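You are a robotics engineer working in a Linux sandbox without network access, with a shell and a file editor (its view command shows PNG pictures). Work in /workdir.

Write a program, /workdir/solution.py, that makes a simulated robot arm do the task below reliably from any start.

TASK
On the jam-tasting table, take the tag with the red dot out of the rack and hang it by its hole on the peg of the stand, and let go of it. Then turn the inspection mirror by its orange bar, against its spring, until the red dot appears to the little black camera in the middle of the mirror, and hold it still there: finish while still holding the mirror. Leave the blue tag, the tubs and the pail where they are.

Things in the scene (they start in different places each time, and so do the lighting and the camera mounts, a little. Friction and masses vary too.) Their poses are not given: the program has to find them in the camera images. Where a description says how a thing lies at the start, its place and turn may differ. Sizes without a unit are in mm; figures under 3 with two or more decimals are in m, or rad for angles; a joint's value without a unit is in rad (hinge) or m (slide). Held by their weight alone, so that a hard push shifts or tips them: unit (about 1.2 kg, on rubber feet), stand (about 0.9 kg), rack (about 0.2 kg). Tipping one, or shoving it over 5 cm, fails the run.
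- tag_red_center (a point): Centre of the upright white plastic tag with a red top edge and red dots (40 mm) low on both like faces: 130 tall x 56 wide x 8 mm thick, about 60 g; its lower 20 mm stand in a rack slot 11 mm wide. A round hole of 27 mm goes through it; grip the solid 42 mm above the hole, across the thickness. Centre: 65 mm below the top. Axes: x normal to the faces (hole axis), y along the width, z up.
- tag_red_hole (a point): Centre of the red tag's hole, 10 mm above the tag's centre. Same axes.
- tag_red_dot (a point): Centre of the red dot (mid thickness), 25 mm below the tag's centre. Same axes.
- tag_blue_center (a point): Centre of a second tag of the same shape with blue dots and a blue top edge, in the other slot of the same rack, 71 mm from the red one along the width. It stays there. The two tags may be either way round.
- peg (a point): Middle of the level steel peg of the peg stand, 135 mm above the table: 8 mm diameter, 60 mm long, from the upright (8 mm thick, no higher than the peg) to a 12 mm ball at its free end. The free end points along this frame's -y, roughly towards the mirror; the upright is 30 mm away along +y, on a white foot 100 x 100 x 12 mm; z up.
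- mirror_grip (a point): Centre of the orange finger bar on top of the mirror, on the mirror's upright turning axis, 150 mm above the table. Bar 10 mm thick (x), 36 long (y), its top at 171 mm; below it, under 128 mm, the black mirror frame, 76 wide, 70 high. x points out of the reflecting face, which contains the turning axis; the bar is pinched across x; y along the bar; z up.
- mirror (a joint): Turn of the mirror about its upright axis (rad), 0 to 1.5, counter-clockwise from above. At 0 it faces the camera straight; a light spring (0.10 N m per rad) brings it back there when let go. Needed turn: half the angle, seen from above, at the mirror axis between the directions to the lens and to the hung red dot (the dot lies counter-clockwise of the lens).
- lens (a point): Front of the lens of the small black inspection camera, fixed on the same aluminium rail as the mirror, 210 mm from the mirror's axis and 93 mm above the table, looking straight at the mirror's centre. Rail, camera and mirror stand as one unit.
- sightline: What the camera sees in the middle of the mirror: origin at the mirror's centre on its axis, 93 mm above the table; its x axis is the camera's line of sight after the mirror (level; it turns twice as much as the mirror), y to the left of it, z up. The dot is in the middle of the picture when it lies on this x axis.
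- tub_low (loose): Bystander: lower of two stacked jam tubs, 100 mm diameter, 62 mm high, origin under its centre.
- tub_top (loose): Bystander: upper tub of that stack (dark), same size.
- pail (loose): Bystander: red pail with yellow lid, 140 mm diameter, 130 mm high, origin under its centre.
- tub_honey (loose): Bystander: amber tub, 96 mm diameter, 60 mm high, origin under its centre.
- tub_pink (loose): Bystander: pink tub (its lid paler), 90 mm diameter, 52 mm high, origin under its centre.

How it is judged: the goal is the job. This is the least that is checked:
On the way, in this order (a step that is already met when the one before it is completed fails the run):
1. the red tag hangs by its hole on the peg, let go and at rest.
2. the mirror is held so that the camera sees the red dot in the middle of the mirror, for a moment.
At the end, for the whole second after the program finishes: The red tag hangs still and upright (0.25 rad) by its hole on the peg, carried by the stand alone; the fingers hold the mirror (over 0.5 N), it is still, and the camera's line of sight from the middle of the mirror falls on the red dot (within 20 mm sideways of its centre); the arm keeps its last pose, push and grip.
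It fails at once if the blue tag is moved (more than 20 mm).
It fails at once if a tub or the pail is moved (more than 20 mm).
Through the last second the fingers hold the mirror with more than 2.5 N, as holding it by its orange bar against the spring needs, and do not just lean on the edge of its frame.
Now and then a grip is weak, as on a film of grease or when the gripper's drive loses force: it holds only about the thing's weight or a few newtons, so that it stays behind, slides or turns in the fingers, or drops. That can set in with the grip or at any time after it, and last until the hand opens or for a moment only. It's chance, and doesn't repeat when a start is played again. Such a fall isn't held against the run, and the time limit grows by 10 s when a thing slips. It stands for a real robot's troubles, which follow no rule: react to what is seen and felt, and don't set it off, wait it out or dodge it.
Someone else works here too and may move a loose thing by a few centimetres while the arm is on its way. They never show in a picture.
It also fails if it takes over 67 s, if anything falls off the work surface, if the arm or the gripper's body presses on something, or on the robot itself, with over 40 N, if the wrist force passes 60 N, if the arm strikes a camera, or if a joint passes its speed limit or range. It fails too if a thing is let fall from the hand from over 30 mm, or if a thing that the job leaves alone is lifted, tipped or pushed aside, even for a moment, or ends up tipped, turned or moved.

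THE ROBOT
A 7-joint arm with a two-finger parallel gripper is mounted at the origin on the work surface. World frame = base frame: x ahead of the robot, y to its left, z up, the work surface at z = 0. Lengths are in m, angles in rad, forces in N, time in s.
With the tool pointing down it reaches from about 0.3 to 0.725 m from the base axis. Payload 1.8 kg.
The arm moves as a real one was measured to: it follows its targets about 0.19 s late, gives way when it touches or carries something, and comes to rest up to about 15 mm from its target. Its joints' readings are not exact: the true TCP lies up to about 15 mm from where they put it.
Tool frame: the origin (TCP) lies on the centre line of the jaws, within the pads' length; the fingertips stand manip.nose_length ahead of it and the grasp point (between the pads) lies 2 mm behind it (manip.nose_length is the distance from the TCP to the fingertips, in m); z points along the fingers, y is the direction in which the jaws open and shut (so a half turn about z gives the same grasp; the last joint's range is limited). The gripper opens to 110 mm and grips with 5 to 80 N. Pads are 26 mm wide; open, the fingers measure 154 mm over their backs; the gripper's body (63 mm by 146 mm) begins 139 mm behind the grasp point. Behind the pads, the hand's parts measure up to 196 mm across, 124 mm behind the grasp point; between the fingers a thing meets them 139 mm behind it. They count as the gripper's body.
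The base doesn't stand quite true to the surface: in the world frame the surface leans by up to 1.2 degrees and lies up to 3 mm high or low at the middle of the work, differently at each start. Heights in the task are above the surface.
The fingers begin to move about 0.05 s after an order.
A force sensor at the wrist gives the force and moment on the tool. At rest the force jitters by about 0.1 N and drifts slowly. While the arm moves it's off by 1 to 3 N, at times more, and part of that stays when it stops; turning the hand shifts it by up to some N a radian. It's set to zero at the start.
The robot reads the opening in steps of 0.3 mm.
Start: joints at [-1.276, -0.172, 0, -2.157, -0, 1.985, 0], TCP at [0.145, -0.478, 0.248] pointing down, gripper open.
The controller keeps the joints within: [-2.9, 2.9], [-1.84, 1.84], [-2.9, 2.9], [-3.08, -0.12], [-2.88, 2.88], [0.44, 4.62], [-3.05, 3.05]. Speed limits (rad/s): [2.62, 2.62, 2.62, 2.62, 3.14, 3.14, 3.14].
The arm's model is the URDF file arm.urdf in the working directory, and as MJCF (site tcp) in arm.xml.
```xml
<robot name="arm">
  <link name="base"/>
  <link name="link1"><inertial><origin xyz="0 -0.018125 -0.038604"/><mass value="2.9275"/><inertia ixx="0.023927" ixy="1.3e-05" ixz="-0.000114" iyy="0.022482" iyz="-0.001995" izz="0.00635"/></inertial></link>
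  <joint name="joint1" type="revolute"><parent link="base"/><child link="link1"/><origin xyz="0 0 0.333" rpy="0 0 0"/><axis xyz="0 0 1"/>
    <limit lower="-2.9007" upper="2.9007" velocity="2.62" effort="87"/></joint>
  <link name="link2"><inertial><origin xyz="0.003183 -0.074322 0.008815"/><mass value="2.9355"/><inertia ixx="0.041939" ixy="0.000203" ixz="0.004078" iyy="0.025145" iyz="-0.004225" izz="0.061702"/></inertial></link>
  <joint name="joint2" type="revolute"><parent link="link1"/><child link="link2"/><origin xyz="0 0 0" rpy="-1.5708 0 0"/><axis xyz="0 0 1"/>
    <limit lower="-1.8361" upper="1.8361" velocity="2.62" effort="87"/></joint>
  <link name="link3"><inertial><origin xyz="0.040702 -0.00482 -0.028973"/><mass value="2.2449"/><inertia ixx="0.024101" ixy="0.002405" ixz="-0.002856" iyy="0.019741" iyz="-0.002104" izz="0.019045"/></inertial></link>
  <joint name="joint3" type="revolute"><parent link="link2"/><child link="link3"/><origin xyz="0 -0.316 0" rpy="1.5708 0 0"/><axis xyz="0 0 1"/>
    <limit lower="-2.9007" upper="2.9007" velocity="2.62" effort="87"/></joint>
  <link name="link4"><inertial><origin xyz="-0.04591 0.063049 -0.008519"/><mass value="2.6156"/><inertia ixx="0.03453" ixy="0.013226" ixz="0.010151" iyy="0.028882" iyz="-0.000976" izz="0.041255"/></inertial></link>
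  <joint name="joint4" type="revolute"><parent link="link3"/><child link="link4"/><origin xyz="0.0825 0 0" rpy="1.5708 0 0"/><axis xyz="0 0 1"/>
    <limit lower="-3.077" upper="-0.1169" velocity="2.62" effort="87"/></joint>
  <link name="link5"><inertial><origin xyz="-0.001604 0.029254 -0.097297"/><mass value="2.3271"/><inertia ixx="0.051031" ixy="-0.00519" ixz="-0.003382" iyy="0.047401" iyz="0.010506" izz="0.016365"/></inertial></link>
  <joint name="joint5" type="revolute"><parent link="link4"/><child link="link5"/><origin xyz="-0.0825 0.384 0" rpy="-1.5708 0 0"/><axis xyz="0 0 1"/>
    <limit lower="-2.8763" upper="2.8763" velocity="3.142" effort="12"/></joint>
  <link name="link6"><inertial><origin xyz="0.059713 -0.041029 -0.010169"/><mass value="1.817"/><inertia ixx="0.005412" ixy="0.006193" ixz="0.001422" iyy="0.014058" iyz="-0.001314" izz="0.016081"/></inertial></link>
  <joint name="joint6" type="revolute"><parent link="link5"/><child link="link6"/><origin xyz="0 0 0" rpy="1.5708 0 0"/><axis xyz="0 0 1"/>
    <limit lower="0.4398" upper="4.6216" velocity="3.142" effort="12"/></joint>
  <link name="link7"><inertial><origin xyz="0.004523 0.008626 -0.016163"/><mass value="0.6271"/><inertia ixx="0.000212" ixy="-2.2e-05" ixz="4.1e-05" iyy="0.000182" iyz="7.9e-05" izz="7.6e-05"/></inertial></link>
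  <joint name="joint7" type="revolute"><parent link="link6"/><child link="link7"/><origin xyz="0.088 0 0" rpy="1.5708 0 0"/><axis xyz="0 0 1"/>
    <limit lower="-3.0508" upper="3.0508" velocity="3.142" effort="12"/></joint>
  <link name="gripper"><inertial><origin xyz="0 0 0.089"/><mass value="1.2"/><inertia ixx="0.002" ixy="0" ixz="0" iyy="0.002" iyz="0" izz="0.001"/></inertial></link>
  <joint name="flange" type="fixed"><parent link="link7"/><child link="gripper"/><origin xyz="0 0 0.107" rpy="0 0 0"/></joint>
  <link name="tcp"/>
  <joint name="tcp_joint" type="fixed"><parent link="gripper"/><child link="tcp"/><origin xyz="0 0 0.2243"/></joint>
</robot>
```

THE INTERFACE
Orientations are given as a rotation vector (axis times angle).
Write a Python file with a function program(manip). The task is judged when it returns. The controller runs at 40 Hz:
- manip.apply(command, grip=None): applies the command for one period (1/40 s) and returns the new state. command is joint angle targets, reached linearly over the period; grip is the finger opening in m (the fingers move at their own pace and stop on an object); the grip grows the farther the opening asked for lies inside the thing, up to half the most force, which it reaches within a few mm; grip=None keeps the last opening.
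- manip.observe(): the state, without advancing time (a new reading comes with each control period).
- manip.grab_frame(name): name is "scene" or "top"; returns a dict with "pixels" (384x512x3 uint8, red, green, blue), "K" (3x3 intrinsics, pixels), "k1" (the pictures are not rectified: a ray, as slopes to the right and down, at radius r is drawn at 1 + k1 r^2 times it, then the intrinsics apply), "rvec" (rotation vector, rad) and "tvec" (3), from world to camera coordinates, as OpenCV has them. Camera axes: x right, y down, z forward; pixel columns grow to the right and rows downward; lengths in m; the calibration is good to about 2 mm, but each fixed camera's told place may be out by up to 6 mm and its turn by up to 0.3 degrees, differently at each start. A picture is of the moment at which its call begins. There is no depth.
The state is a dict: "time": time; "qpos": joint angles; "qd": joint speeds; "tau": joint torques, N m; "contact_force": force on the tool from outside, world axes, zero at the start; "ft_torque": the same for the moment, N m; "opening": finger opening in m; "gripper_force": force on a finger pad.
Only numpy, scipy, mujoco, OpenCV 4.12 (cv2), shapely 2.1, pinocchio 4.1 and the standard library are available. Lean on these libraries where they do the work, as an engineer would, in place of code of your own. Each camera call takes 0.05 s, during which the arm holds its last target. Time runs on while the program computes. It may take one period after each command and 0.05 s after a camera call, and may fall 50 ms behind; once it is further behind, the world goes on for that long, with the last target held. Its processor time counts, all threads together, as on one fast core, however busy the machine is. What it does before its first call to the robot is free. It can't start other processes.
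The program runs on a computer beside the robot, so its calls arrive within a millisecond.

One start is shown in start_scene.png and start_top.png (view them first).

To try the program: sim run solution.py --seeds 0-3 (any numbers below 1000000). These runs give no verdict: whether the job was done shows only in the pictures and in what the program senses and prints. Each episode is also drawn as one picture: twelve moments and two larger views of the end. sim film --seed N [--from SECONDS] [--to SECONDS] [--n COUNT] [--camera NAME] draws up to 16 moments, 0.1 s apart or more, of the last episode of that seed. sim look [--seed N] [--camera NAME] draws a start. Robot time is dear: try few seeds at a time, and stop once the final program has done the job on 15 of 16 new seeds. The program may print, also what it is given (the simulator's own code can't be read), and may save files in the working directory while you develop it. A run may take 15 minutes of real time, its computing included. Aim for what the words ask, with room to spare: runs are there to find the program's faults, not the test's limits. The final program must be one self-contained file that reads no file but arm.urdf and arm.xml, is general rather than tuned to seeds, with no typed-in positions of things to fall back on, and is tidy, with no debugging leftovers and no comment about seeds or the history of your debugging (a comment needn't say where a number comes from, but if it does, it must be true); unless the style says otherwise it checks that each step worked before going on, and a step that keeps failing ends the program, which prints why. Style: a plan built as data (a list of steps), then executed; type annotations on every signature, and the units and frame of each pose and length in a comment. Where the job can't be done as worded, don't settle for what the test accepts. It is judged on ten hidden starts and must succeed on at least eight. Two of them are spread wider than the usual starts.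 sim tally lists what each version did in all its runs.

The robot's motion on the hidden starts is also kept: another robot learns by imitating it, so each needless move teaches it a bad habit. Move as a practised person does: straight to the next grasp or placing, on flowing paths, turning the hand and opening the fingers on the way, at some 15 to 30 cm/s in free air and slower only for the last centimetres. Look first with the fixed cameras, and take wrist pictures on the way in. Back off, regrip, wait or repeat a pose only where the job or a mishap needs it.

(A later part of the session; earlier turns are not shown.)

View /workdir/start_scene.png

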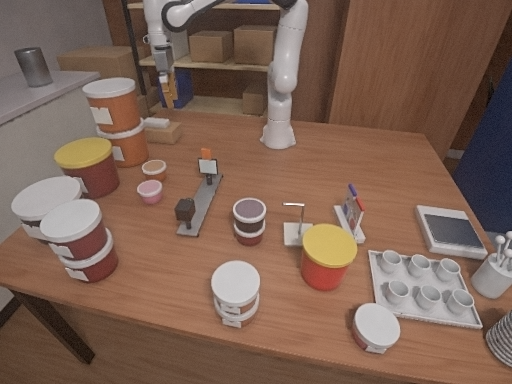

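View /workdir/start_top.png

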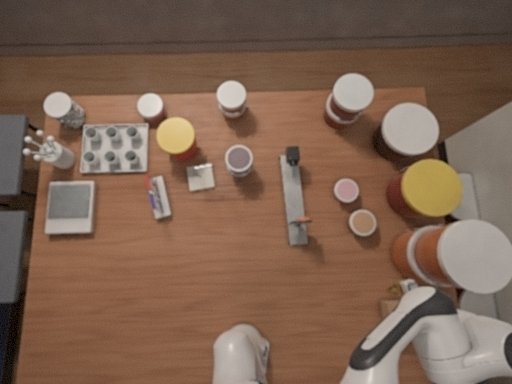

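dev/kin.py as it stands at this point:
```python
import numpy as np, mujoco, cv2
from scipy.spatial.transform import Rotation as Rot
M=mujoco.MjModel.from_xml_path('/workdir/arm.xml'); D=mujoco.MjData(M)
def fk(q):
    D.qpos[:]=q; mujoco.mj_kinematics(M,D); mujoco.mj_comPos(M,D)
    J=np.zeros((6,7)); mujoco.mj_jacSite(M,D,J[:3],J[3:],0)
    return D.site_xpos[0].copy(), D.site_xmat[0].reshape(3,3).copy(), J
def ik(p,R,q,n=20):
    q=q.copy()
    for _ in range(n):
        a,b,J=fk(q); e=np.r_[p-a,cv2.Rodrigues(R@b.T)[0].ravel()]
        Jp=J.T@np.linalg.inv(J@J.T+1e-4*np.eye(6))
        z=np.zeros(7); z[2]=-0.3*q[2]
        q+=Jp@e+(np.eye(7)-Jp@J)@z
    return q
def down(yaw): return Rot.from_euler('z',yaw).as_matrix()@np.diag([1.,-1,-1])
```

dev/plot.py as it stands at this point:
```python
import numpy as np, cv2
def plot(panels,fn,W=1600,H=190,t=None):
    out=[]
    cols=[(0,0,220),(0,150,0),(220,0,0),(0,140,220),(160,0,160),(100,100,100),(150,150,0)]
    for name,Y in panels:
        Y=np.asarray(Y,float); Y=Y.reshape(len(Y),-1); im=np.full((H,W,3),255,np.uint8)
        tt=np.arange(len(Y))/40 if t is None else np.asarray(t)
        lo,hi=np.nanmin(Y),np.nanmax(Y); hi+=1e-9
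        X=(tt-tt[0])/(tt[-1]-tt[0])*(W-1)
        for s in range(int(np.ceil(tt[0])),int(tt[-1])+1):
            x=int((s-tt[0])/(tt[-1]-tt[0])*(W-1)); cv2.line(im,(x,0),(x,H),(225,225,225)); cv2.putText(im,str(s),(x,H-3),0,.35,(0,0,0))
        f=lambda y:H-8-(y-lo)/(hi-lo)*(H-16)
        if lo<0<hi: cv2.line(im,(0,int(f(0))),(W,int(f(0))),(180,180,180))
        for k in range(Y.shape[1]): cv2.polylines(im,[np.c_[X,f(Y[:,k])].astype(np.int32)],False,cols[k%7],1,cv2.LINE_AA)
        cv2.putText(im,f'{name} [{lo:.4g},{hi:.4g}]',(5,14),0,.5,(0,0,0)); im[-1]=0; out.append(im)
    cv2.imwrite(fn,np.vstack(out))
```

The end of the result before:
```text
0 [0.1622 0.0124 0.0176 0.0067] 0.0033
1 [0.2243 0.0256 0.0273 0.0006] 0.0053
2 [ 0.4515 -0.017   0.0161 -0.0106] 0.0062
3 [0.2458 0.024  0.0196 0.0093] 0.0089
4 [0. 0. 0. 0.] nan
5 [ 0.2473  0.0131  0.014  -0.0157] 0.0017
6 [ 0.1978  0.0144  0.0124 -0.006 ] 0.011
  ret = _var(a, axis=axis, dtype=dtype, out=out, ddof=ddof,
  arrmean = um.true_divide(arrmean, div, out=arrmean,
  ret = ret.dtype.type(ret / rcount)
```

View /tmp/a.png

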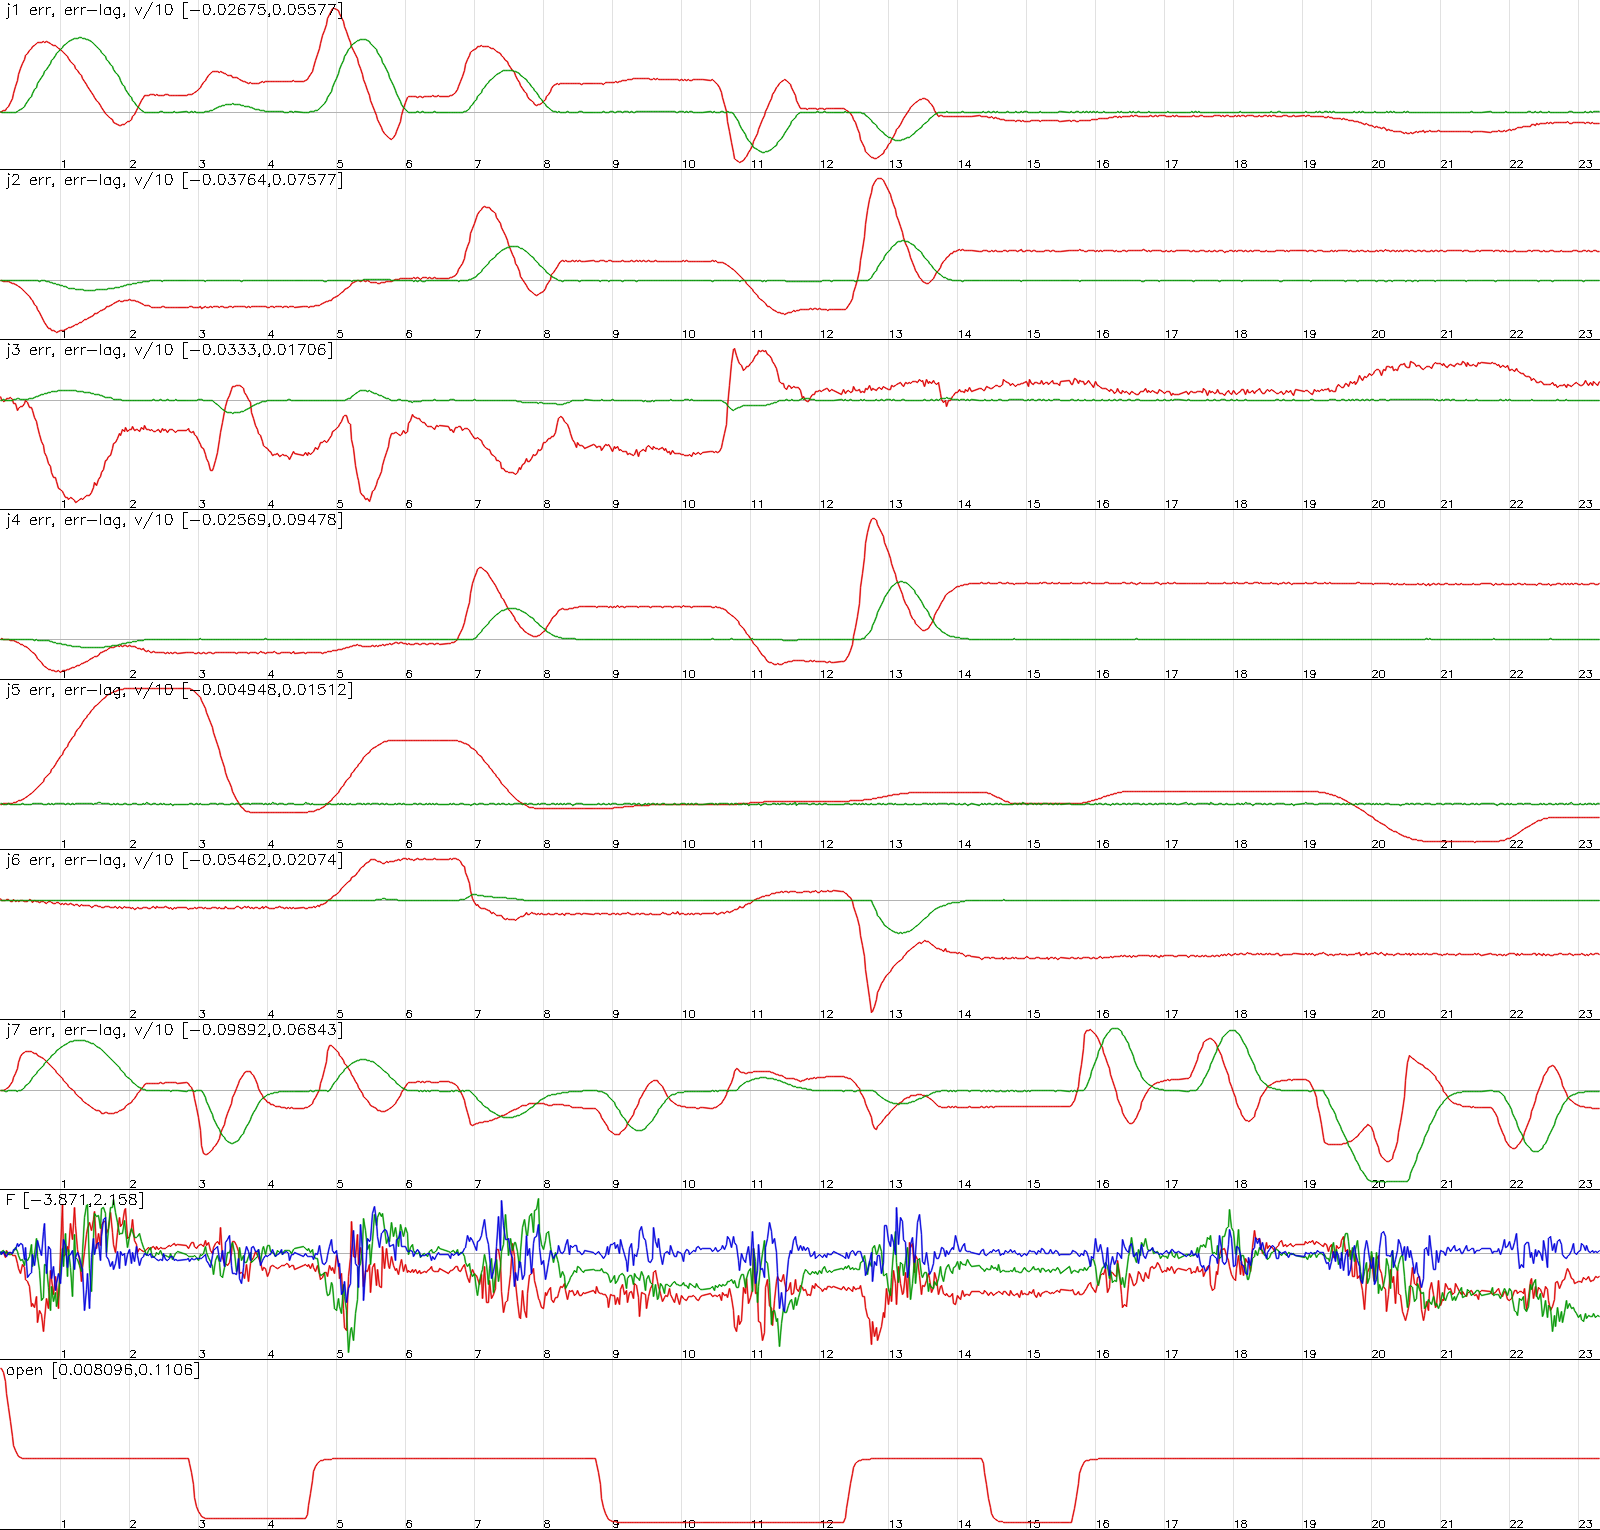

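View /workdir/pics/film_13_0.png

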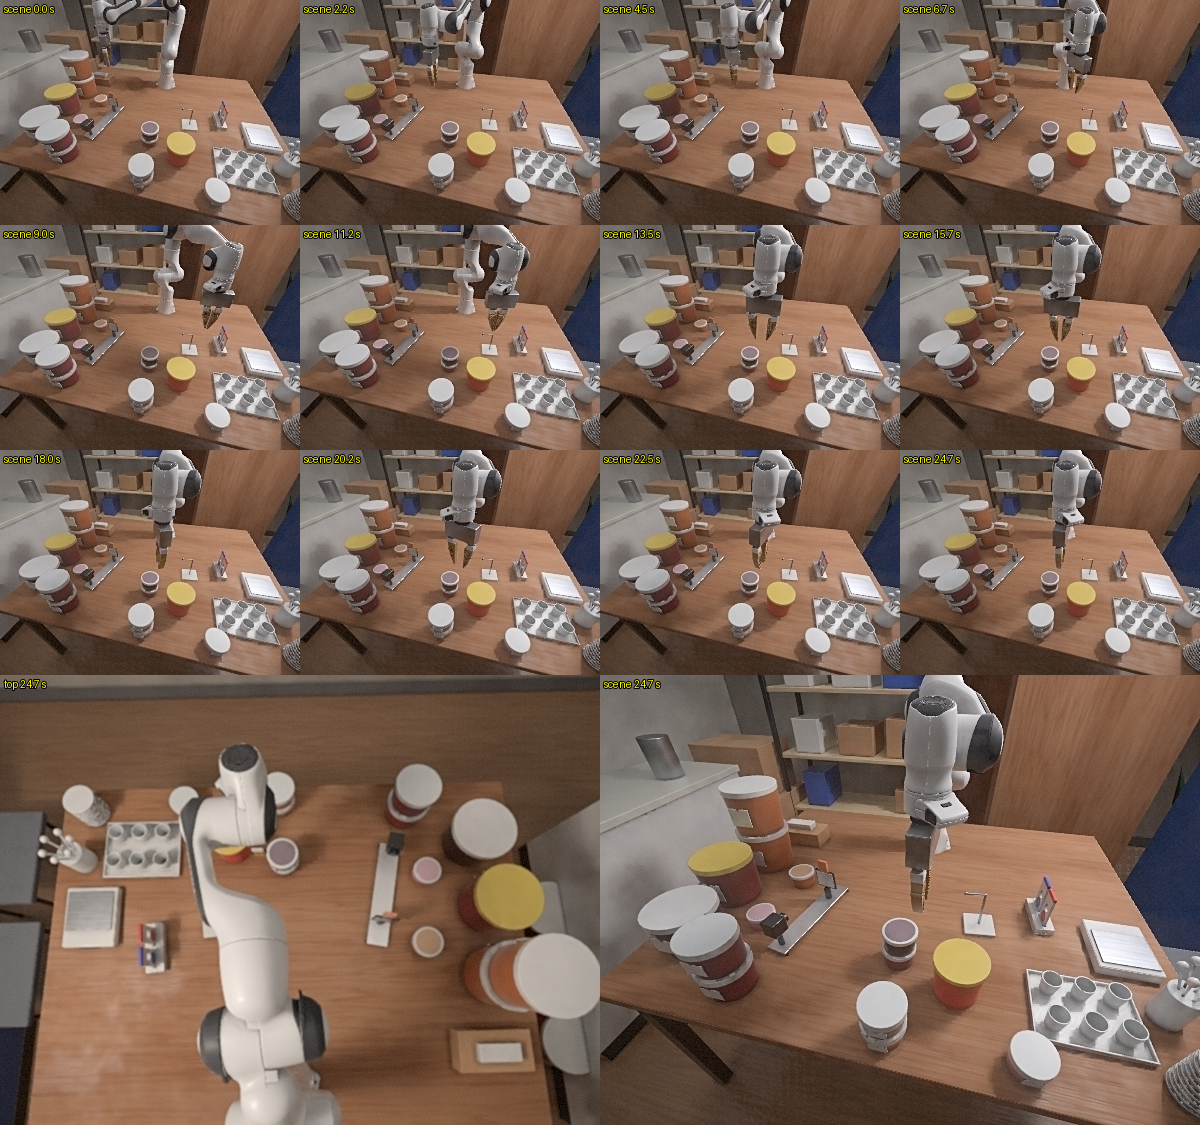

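```bash
cd /workdir; cat > dev/ident.py <<'E'
import pickle,sys;sys.path.insert(0,'dev')
from kin import *; from plot import plot
np.set_printoptions(suppress=True,linewidth=200,precision=3)
log,shots=pickle.load(open('/workdir/dev/explore.pkl','rb'))
C=np.array([l[0] for l in log]);Q=np.array([l[1]['qpos'] for l in log]);V=np.array([l[1]['qd'] for l in log]);T=np.array([l[1]['tau'] for l in log])
n=len(C);G=[];Js=[];MA=[]
from scipy.signal import savgol_filter as sg
Acc=sg(V,7,2,deriv=1,delta=.025,axis=0)
for q,v,a in zip(Q,V,Acc):
    D.qpos[:]=q;D.qvel[:]=v;mujoco.mj_forward(M,D);G.append(D.qfrc_bias.copy());m=np.zeros(7);mujoco.mj_mulM(M,D,m,a);MA.append(m);Js.append(fk(q))
G=np.array(G);MA=np.array(MA)
plot([(f'j{j+1} tau-g, Ma, v',np.c_[(T-G)[:,j],MA[:,j],V[:,j]]) for j in range(7)],'/tmp/a.png')
# balance: K e - D v - f sign(v) - b = M a, on moving joints; Kq1 fixed by inertia
for off in (0,.2243):
  for dl in (0,1,2,3,4):
    A=[];y=[]
    for i in range(5,n):
        p,R,J=Js[i];J=J.copy();r=-R[:,2]*off;J[:3]+=np.cross(J[3:].T,r).T
        e=C[i-dl]-Q[i];v=V[i]
        a=np.c_[np.diag(e),J[:3].T@J[:3]@e,J[3:].T@J[3:]@e,-np.diag(v),-J[:3].T@J[:3]@v,-J[3:].T@J[3:]@v,-np.diag(np.sign(v)),np.eye(7)]
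        mv=abs(v)>.03;A.append(a[mv]);y.append(MA[i][mv])
    A=np.vstack(A);y=np.concatenate(y);w=np.linalg.lstsq(A,y,rcond=None)[0];print(off,dl,np.std(y-A@w).round(3),w[:9],w[9:18],w[18:25],w[25:])
E
python dev/ident.py
```

View /tmp/a.png

```text
0 0 0.148 [ 26.09   38.049  53.515  -6.798   0.     52.386   0.783 213.505   1.495] [ 5.76   7.642 10.636 -0.08   0.     8.533  0.341 28.494  0.096] [ 0.743  0.957  0.555  0.407 -0.     1.418  0.028] [-0.202  0.365  0.013 -0.343  0.    -0.16   0.031]
0 1 0.16 [ 35.976  43.938  52.404  -3.292   0.     69.592   0.939 253.84    2.344] [ 6.612  8.521 10.063  0.913 -0.    10.71   0.302 30.032  0.269] [ 0.799  0.981  0.488  0.598 -0.     1.725  0.04 ] [-0.258  0.497  0.015 -0.451  0.     0.002  0.027]
0 2 0.18 [ 48.44   50.514  48.158   7.181   0.     93.704   1.017 311.742   4.049] [ 7.191  9.382  8.721  3.178 -0.    13.288  0.233 32.269  0.547] [0.87  0.988 0.398 0.985 0.    2.175 0.063] [-0.342  0.678  0.007 -0.646  0.     0.214  0.023]
0 3 0.211 [ 59.296  56.523  42.255  33.725   0.     81.234  -0.71  408.844   6.703] [ 6.926 10.016  6.229  7.974 -0.     7.85  -0.06  35.992  0.851] [0.931 0.926 0.343 1.818 0.    2.17  0.075] [-0.437  0.954 -0.013 -1.029  0.    -0.239  0.011]
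0 4 0.262 [ 62.802  66.707  59.233  67.106   0.     31.287  -6.304 562.711   8.327] [ 6.494 11.17   5.478 13.008  0.    -3.854 -0.621 36.001  0.86 ] [0.977 0.857 0.652 2.962 0.    1.677 0.026] [-0.444  1.374 -0.001 -1.552  0.    -1.417 -0.018]
0.2243 0 0.093 [ 16.319  21.41   40.094   1.23    0.     13.837  -0.547 239.996   3.186] [ 3.858  5.17   7.41   1.28   0.     1.876  0.095 33.475  0.419] [0.6   0.949 0.63  0.242 0.    0.369 0.032] [-0.065  0.381 -0.015 -0.37   0.    -0.154  0.029]
0.2243 1 0.088 [ 20.744  23.553  38.11    3.981  -0.     18.05   -0.728 295.364   4.724] [ 4.163  5.845  6.244  1.879  0.     2.317  0.046 36.38   0.658] [ 0.603  0.959  0.621  0.375 -0.     0.45   0.049] [-0.071  0.539 -0.001 -0.488  0.    -0.145  0.027]
0.2243 2 0.097 [ 25.97   25.591  33.274   9.982   0.     24.933  -0.753 371.958   7.169] [ 4.286  6.602  4.399  3.001 -0.     3.048  0.022 39.507  0.97 ] [0.608 0.964 0.6   0.605 0.    0.579 0.079] [-0.082  0.75   0.002 -0.668  0.    -0.12   0.025]
0.2243 3 0.135 [ 30.93   28.507  27.422  19.13    0.     31.707  -2.365 479.581   9.254] [ 4.179  7.71   2.188  4.433 -0.     3.275 -0.191 41.994  1.1  ] [ 0.608  0.982  0.611  0.941 -0.     0.716  0.084] [-0.081  1.035 -0.024 -0.913  0.    -0.134  0.016]
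0.2243 4 0.205 [ 34.597  38.808  28.446  17.358  -0.     25.211  -7.473 615.208   8.719] [ 4.107 10.183  1.102  3.717  0.     0.927 -0.655 40.351  0.806] [ 0.602  1.128  0.731  1.086 -0.     0.644  0.013] [-0.038  1.406 -0.073 -1.112  0.    -0.373 -0.013]
```

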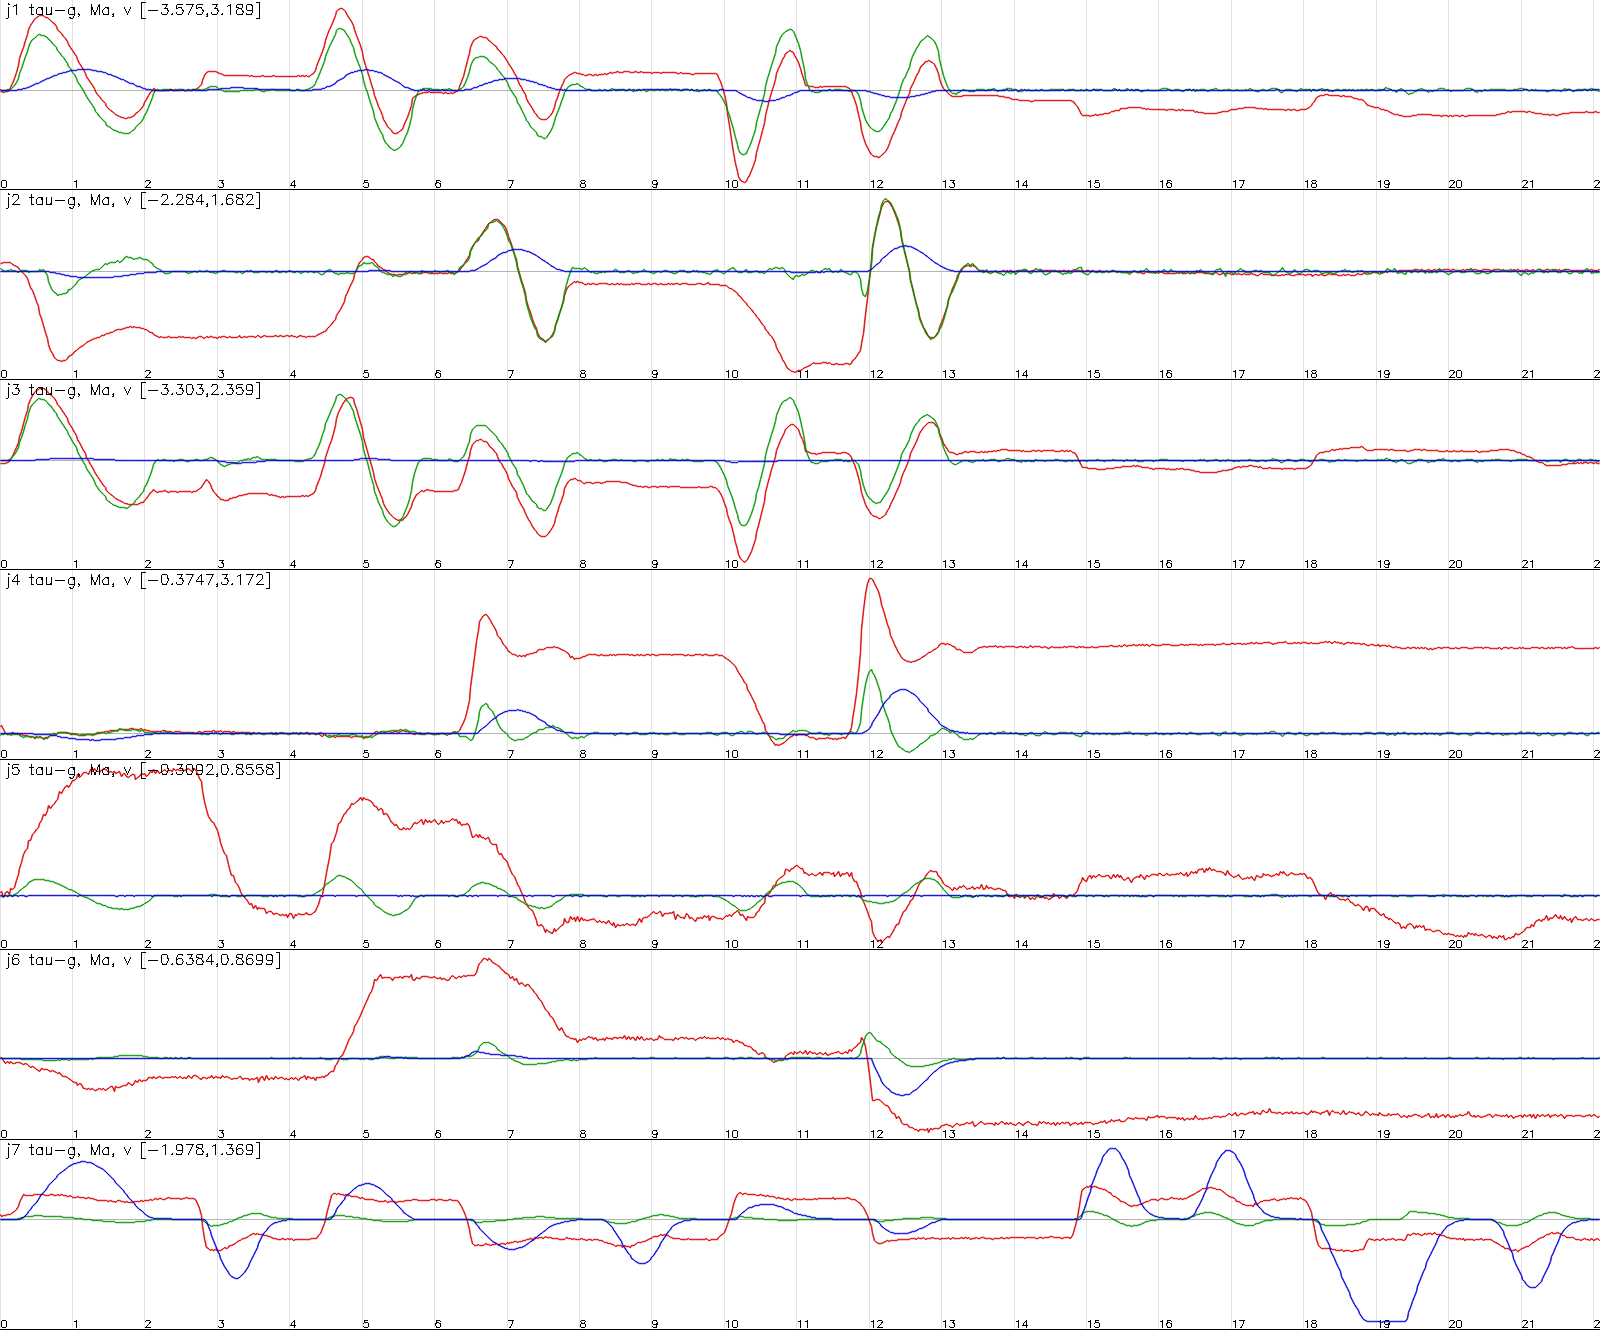

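```bash
cd /workdir; python - <<'E'
exec(open('dev/ident.py').read().split('# balance')[0])
from scipy.signal import lfilter
for off in (0,.1,.2243):
  for dl,al in ((0,0),(1,0),(2,0),(0,.5),(1,.3),(1,.5),(0,.65)):
    A=[];y=[];Cf=lfilter([1-al],[1,-al],C-C[0],axis=0)+C[0]
    for i in range(5,720):
        p,R,J=Js[i];J=J.copy();r=-R[:,2]*off;J[:3]+=np.cross(J[3:].T,r).T
        e=Cf[i-dl]-Q[i];v=V[i]
        a=np.c_[np.diag(e),J[:3].T@J[:3]@e,J[3:].T@J[3:]@e,-np.diag(v),-J[:3].T@J[:3]@v,-J[3:].T@J[3:]@v,np.eye(7)]
        A.append(a);y.append((T-G)[i])
    A=np.vstack(A);y=np.concatenate(y);w=np.linalg.lstsq(A,y,rcond=None)[0];print(off,dl,al,np.std(y-A@w).round(3),w[:9],w[9:18],w[18:25])
for j in range(7):
    r=(T-G-MA)[:,j]
    print(j,[np.median(r[s*V[:,j]>.02]).round(2) if (s*V[:,j]>.02).any() else None for s in (1,-1)])
E
```

```text
0 0 0 0.245 [ 40.26   36.847  50.566  21.765  39.158  25.226   5.044 162.076   5.521] [ 7.134  8.149 -1.865  6.277  0.853  3.747  0.821 22.937  0.811] [-0.422 -0.433 -0.263  0.264 -0.059 -0.032  0.032]
0 1 0 0.227 [ 48.808  39.341  48.241  22.904  34.157  25.426   7.896 195.393   7.743] [ 7.541  8.098 -3.534  6.316  1.278  3.003  1.22  24.382  1.155] [-0.488 -0.368 -0.292  0.187 -0.06  -0.066  0.048]
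0 2 0 0.229 [ 57.824  41.408  45.586  23.049  27.955  25.496  11.417 234.2    10.192] [ 7.571  7.823 -5.595  6.054  1.534  2.158  1.591 24.998  1.427] [-0.559 -0.292 -0.324  0.113 -0.059 -0.107  0.067]
0 0 0.5 0.228 [ 47.442  39.206  48.762  22.885  35.04   25.416   7.456 190.681   7.411] [ 7.308  8.033 -3.384  6.25   1.164  3.024  1.136 23.579  1.078] [-0.479 -0.378 -0.287  0.195 -0.06  -0.061  0.045]
0 1 0.3 0.225 [ 52.221  40.234  47.297  23.115  31.831  25.437   9.253 209.887   8.728] [ 7.538  7.986 -4.312  6.224  1.395  2.654  1.373 24.527  1.27 ] [-0.516 -0.34  -0.304  0.157 -0.06  -0.082  0.055]
0 1 0.5 0.226 [ 56.215  41.287  46.176  23.143  29.121  25.481  10.861 228.051   9.809] [ 7.341  7.765 -5.356  6.008  1.473  2.195  1.497 24.107  1.348] [-0.548 -0.305 -0.318  0.123 -0.06  -0.101  0.064]
0 0 0.65 0.223 [ 52.548  40.805  47.329  23.259  31.916  25.468   9.49  212.913   8.833] [ 7.013  7.72  -4.739  5.977  1.42   2.376  1.305 22.731  1.188] [-0.519 -0.335 -0.305  0.149 -0.061 -0.085  0.056]
0.1 0 0 0.21 [ 33.657  33.031  53.83   21.644  43.872  26.116   4.586 195.885   6.114] [ 6.229  7.741  2.521  6.209  0.732  4.089  0.745 27.138  0.916] [-0.363 -0.386 -0.256  0.247 -0.042 -0.003  0.033]
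0.1 1 0 0.177 [ 41.158  34.863  51.655  22.48   38.962  26.731   7.176 241.001   8.735] [ 6.627  7.732  1.026  6.193  1.379  3.42   1.114 29.443  1.315] [-0.422 -0.302 -0.284  0.161 -0.042 -0.034  0.048]
0.1 2 0 0.161 [ 49.53   36.199  48.753  22.134  32.742  27.314  10.344 297.54   11.762] [ 6.742  7.547 -1.029  5.866  1.776  2.623  1.452 31.152  1.655] [-0.49  -0.198 -0.316  0.072 -0.04  -0.074  0.067]
0.1 0 0.5 0.18 [ 39.917  34.837  52.171  22.507  39.836  26.67    6.774 234.397   8.341] [ 6.418  7.68   1.156  6.134  1.239  3.429  1.036 28.358  1.226] [-0.413 -0.315 -0.279  0.171 -0.042 -0.03   0.045]
0.1 1 0.3 0.167 [ 44.237  35.482  50.682  22.53   36.64   26.928   8.405 261.506   9.926] [ 6.652  7.655  0.28   6.078  1.569  3.091  1.255 29.925  1.455] [-0.447 -0.264 -0.295  0.126 -0.041 -0.049  0.055]
0.1 1 0.5 0.16 [ 47.959  36.216  49.408  22.319  33.926  27.219   9.848 288.06   11.272] [ 6.522  7.499 -0.778  5.832  1.699  2.649  1.367 29.831  1.557] [-0.479 -0.216 -0.31   0.085 -0.041 -0.068  0.063]
0.1 0 0.65 0.164 [ 44.519  36.049  50.639  22.637  36.739  27.017   8.626 265.49   10.046] [ 6.204  7.454 -0.173  5.826  1.568  2.807  1.194 27.711  1.362] [-0.451 -0.259 -0.296  0.118 -0.042 -0.052  0.056]
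0.2243 0 0 0.191 [ 28.634  25.36   56.448  24.388  49.914  23.847   4.102 219.544   6.767] [ 5.549  6.849  6.421  6.449 -4.337  4.371  0.656 29.7    1.045] [-0.287 -0.347 -0.23   0.221 -0.013  0.027  0.032]
0.2243 1 0 0.142 [ 34.853  25.425  54.832  25.481  44.89   24.433   6.481 275.205   9.733] [ 5.904  6.826  5.541  6.365 -3.807  3.913  1.004 32.711  1.488] [-0.33  -0.246 -0.248  0.126 -0.01   0.001  0.048]
0.2243 2 0 0.097 [ 42.045  24.491  52.182  25.332  38.675  25.035   9.427 349.07   13.136] [ 6.045  6.681  4.033  5.939 -3.386  3.355  1.33  35.484  1.86 ] [-0.38  -0.113 -0.27   0.021 -0.006 -0.033  0.066]
0.2243 0 0.5 0.148 [ 33.789  25.678  55.293  25.468  45.74   24.405   6.105 266.817   9.288] [ 5.72   6.81   5.596  6.304 -3.913  3.907  0.931 31.392  1.389] [-0.323 -0.262 -0.244  0.138 -0.011  0.005  0.045]
0.2243 1 0.3 0.122 [ 37.435  25.234  54.023  25.619  42.534  24.634   7.621 301.374  11.075] [ 5.936  6.769  5.03   6.212 -3.621  3.678  1.139 33.507  1.642] [-0.348 -0.198 -0.256  0.086 -0.009 -0.012  0.055]
0.2243 1 0.5 0.102 [ 40.633  24.926  52.833  25.489  39.791  24.963   8.962 336.104  12.582] [ 5.844  6.674  4.212  5.907 -3.463  3.356  1.249 33.76   1.751] [-0.371 -0.137 -0.265  0.037 -0.007 -0.027  0.063]
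0.2243 0 0.65 0.118 [ 37.667  25.713  53.967  25.726  42.486  24.8     7.834 306.041  11.193] [ 5.556  6.679  4.594  5.92  -3.639  3.444  1.086 30.95   1.535] [-0.35  -0.192 -0.255  0.077 -0.009 -0.012  0.055]
0 [np.float64(0.73), np.float64(-1.02)]
1 [np.float64(0.03), np.float64(-1.56)]
2 [np.float64(0.38), np.float64(-1.13)]
3 [np.float64(1.76), np.float64(0.0)]
4 [None, None]
5 [np.float64(0.71), np.float64(-0.55)]
6 [np.float64(0.4), np.float64(-0.41)]
```

```bash
cd /workdir; python - <<'E'
import pickle,cv2,numpy as np
def crop(s,cam,x,y,w=60,h=60,k=10):
    d=pickle.load(open(f'dev/cap/s{s}.pkl','rb'))
    im=np.mean([f['pixels'] for f in d[cam]],0).astype(np.uint8)[y-h//2:y+h//2,x-w//2:x+w//2,::-1]
    return cv2.resize(im,None,fx=k,fy=k,interpolation=cv2.INTER_CUBIC)
cv2.imwrite('/tmp/a.png',np.vstack([np.hstack([crop(2,'scene',341,202),crop(6,'scene',362,202),crop(7,'scene',365,196)]),np.hstack([crop(6,'scene',260,240),crop(7,'scene',218,168),crop(7,'scene',187,213)]),np.hstack([crop(2,'top',172,218),crop(7,'top',296,228),crop(7,'top',306,172)])]))
E
```

View /tmp/a.png

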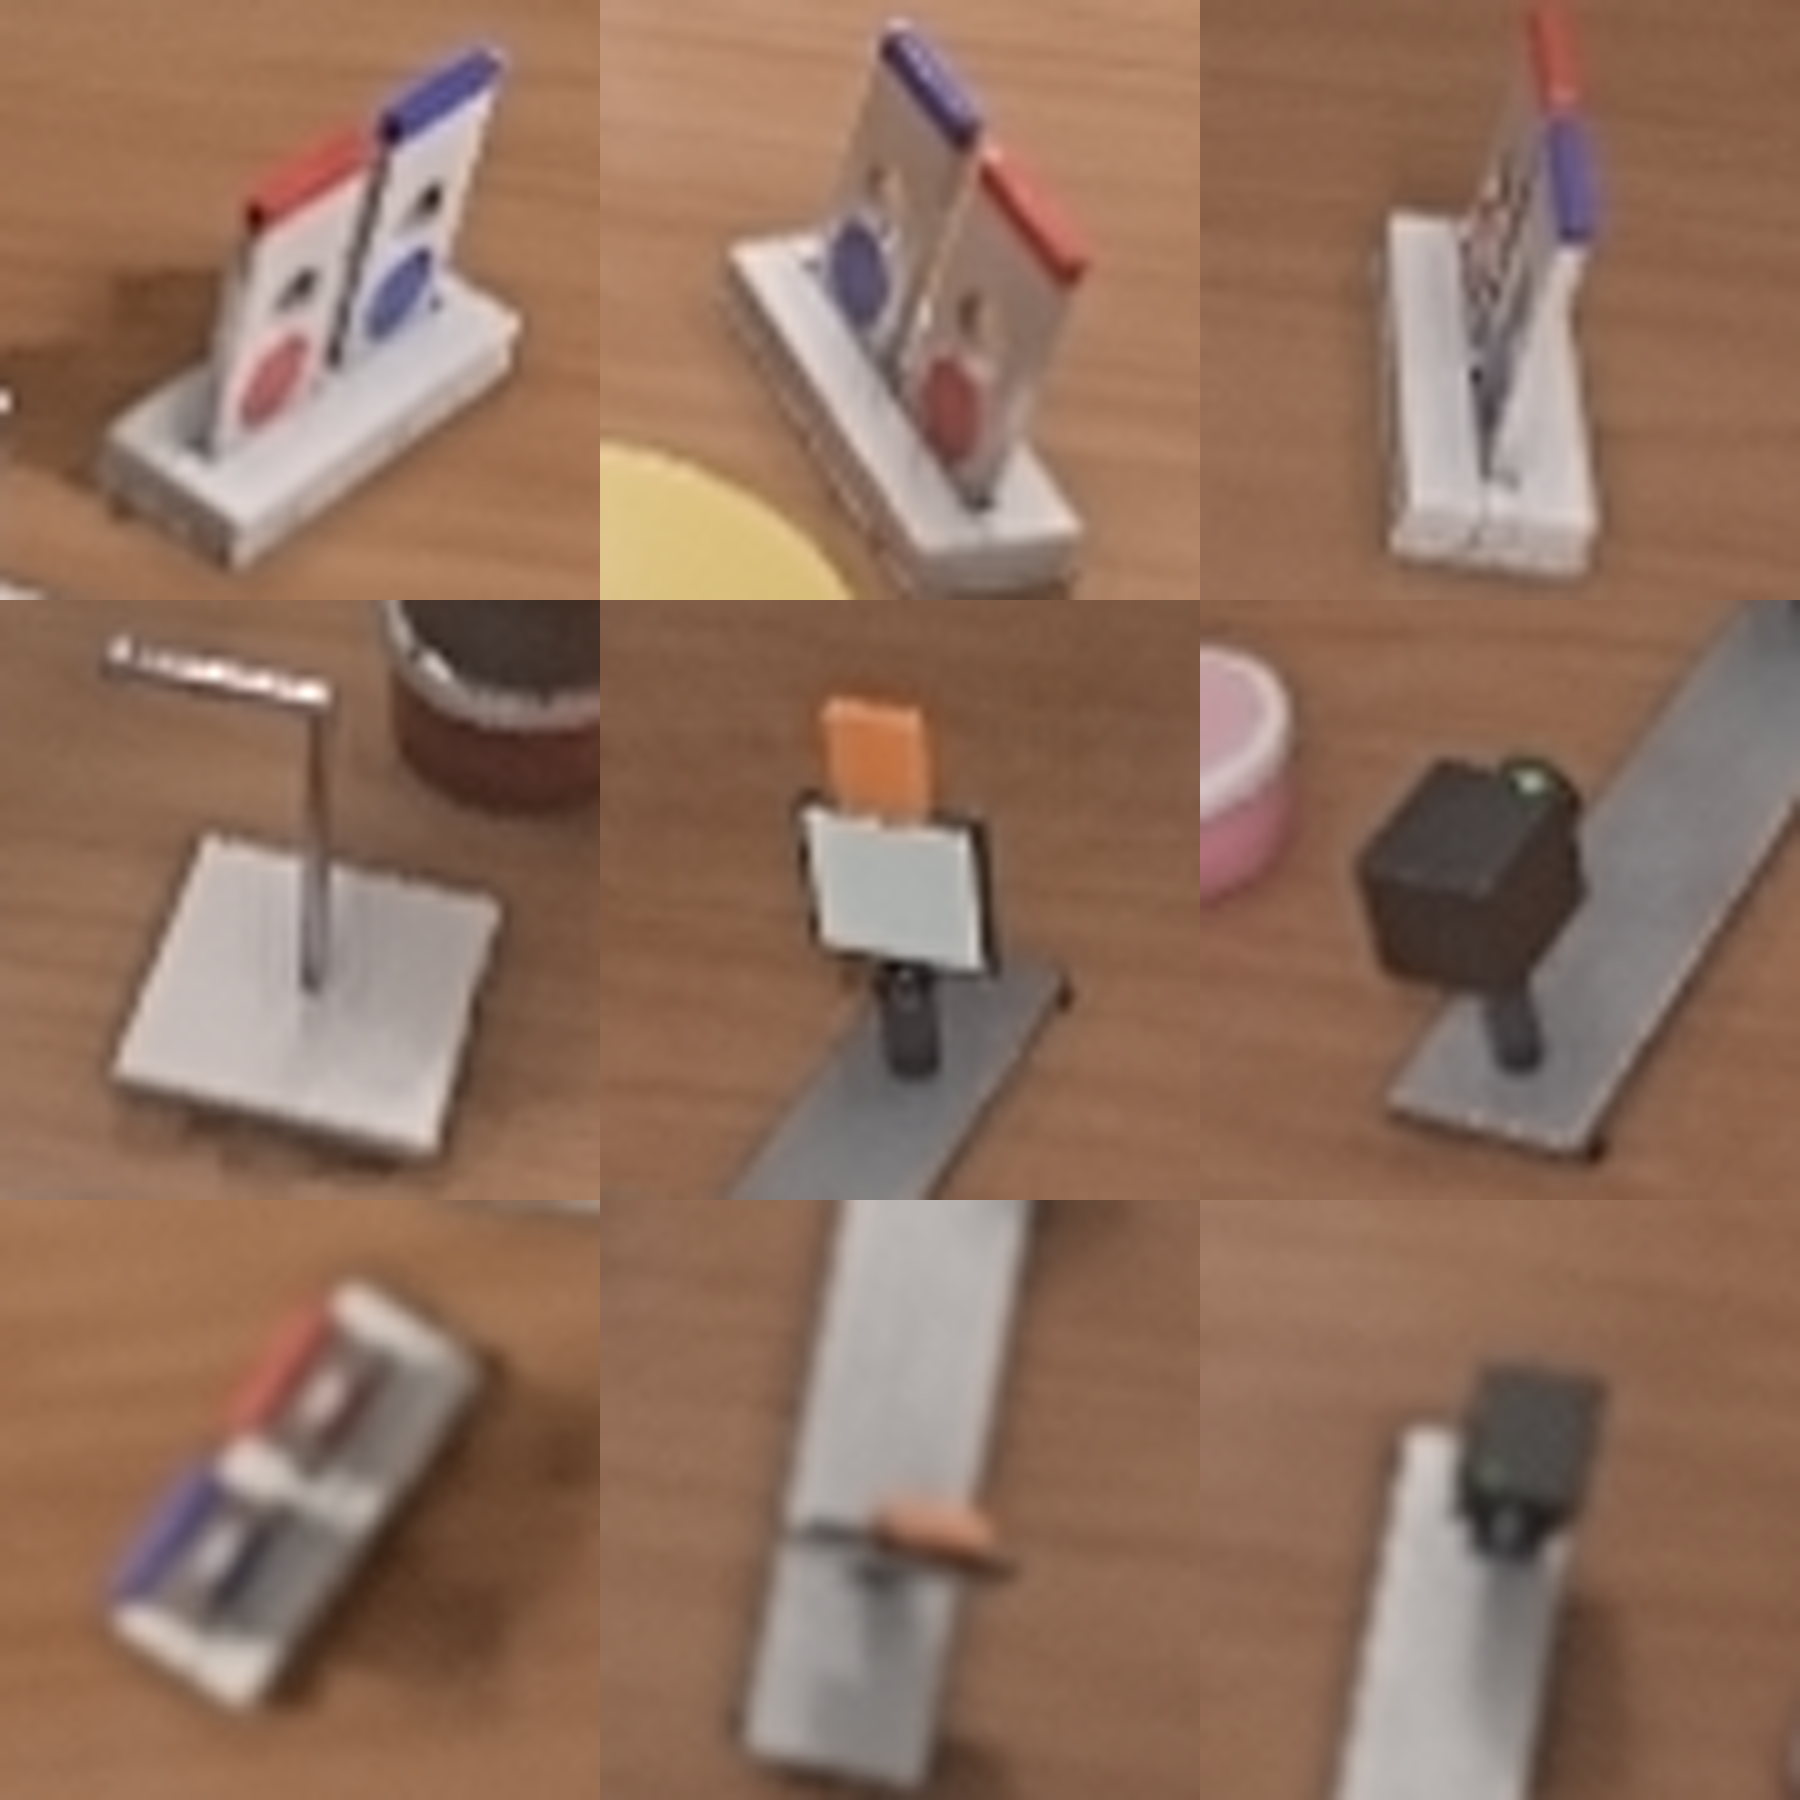

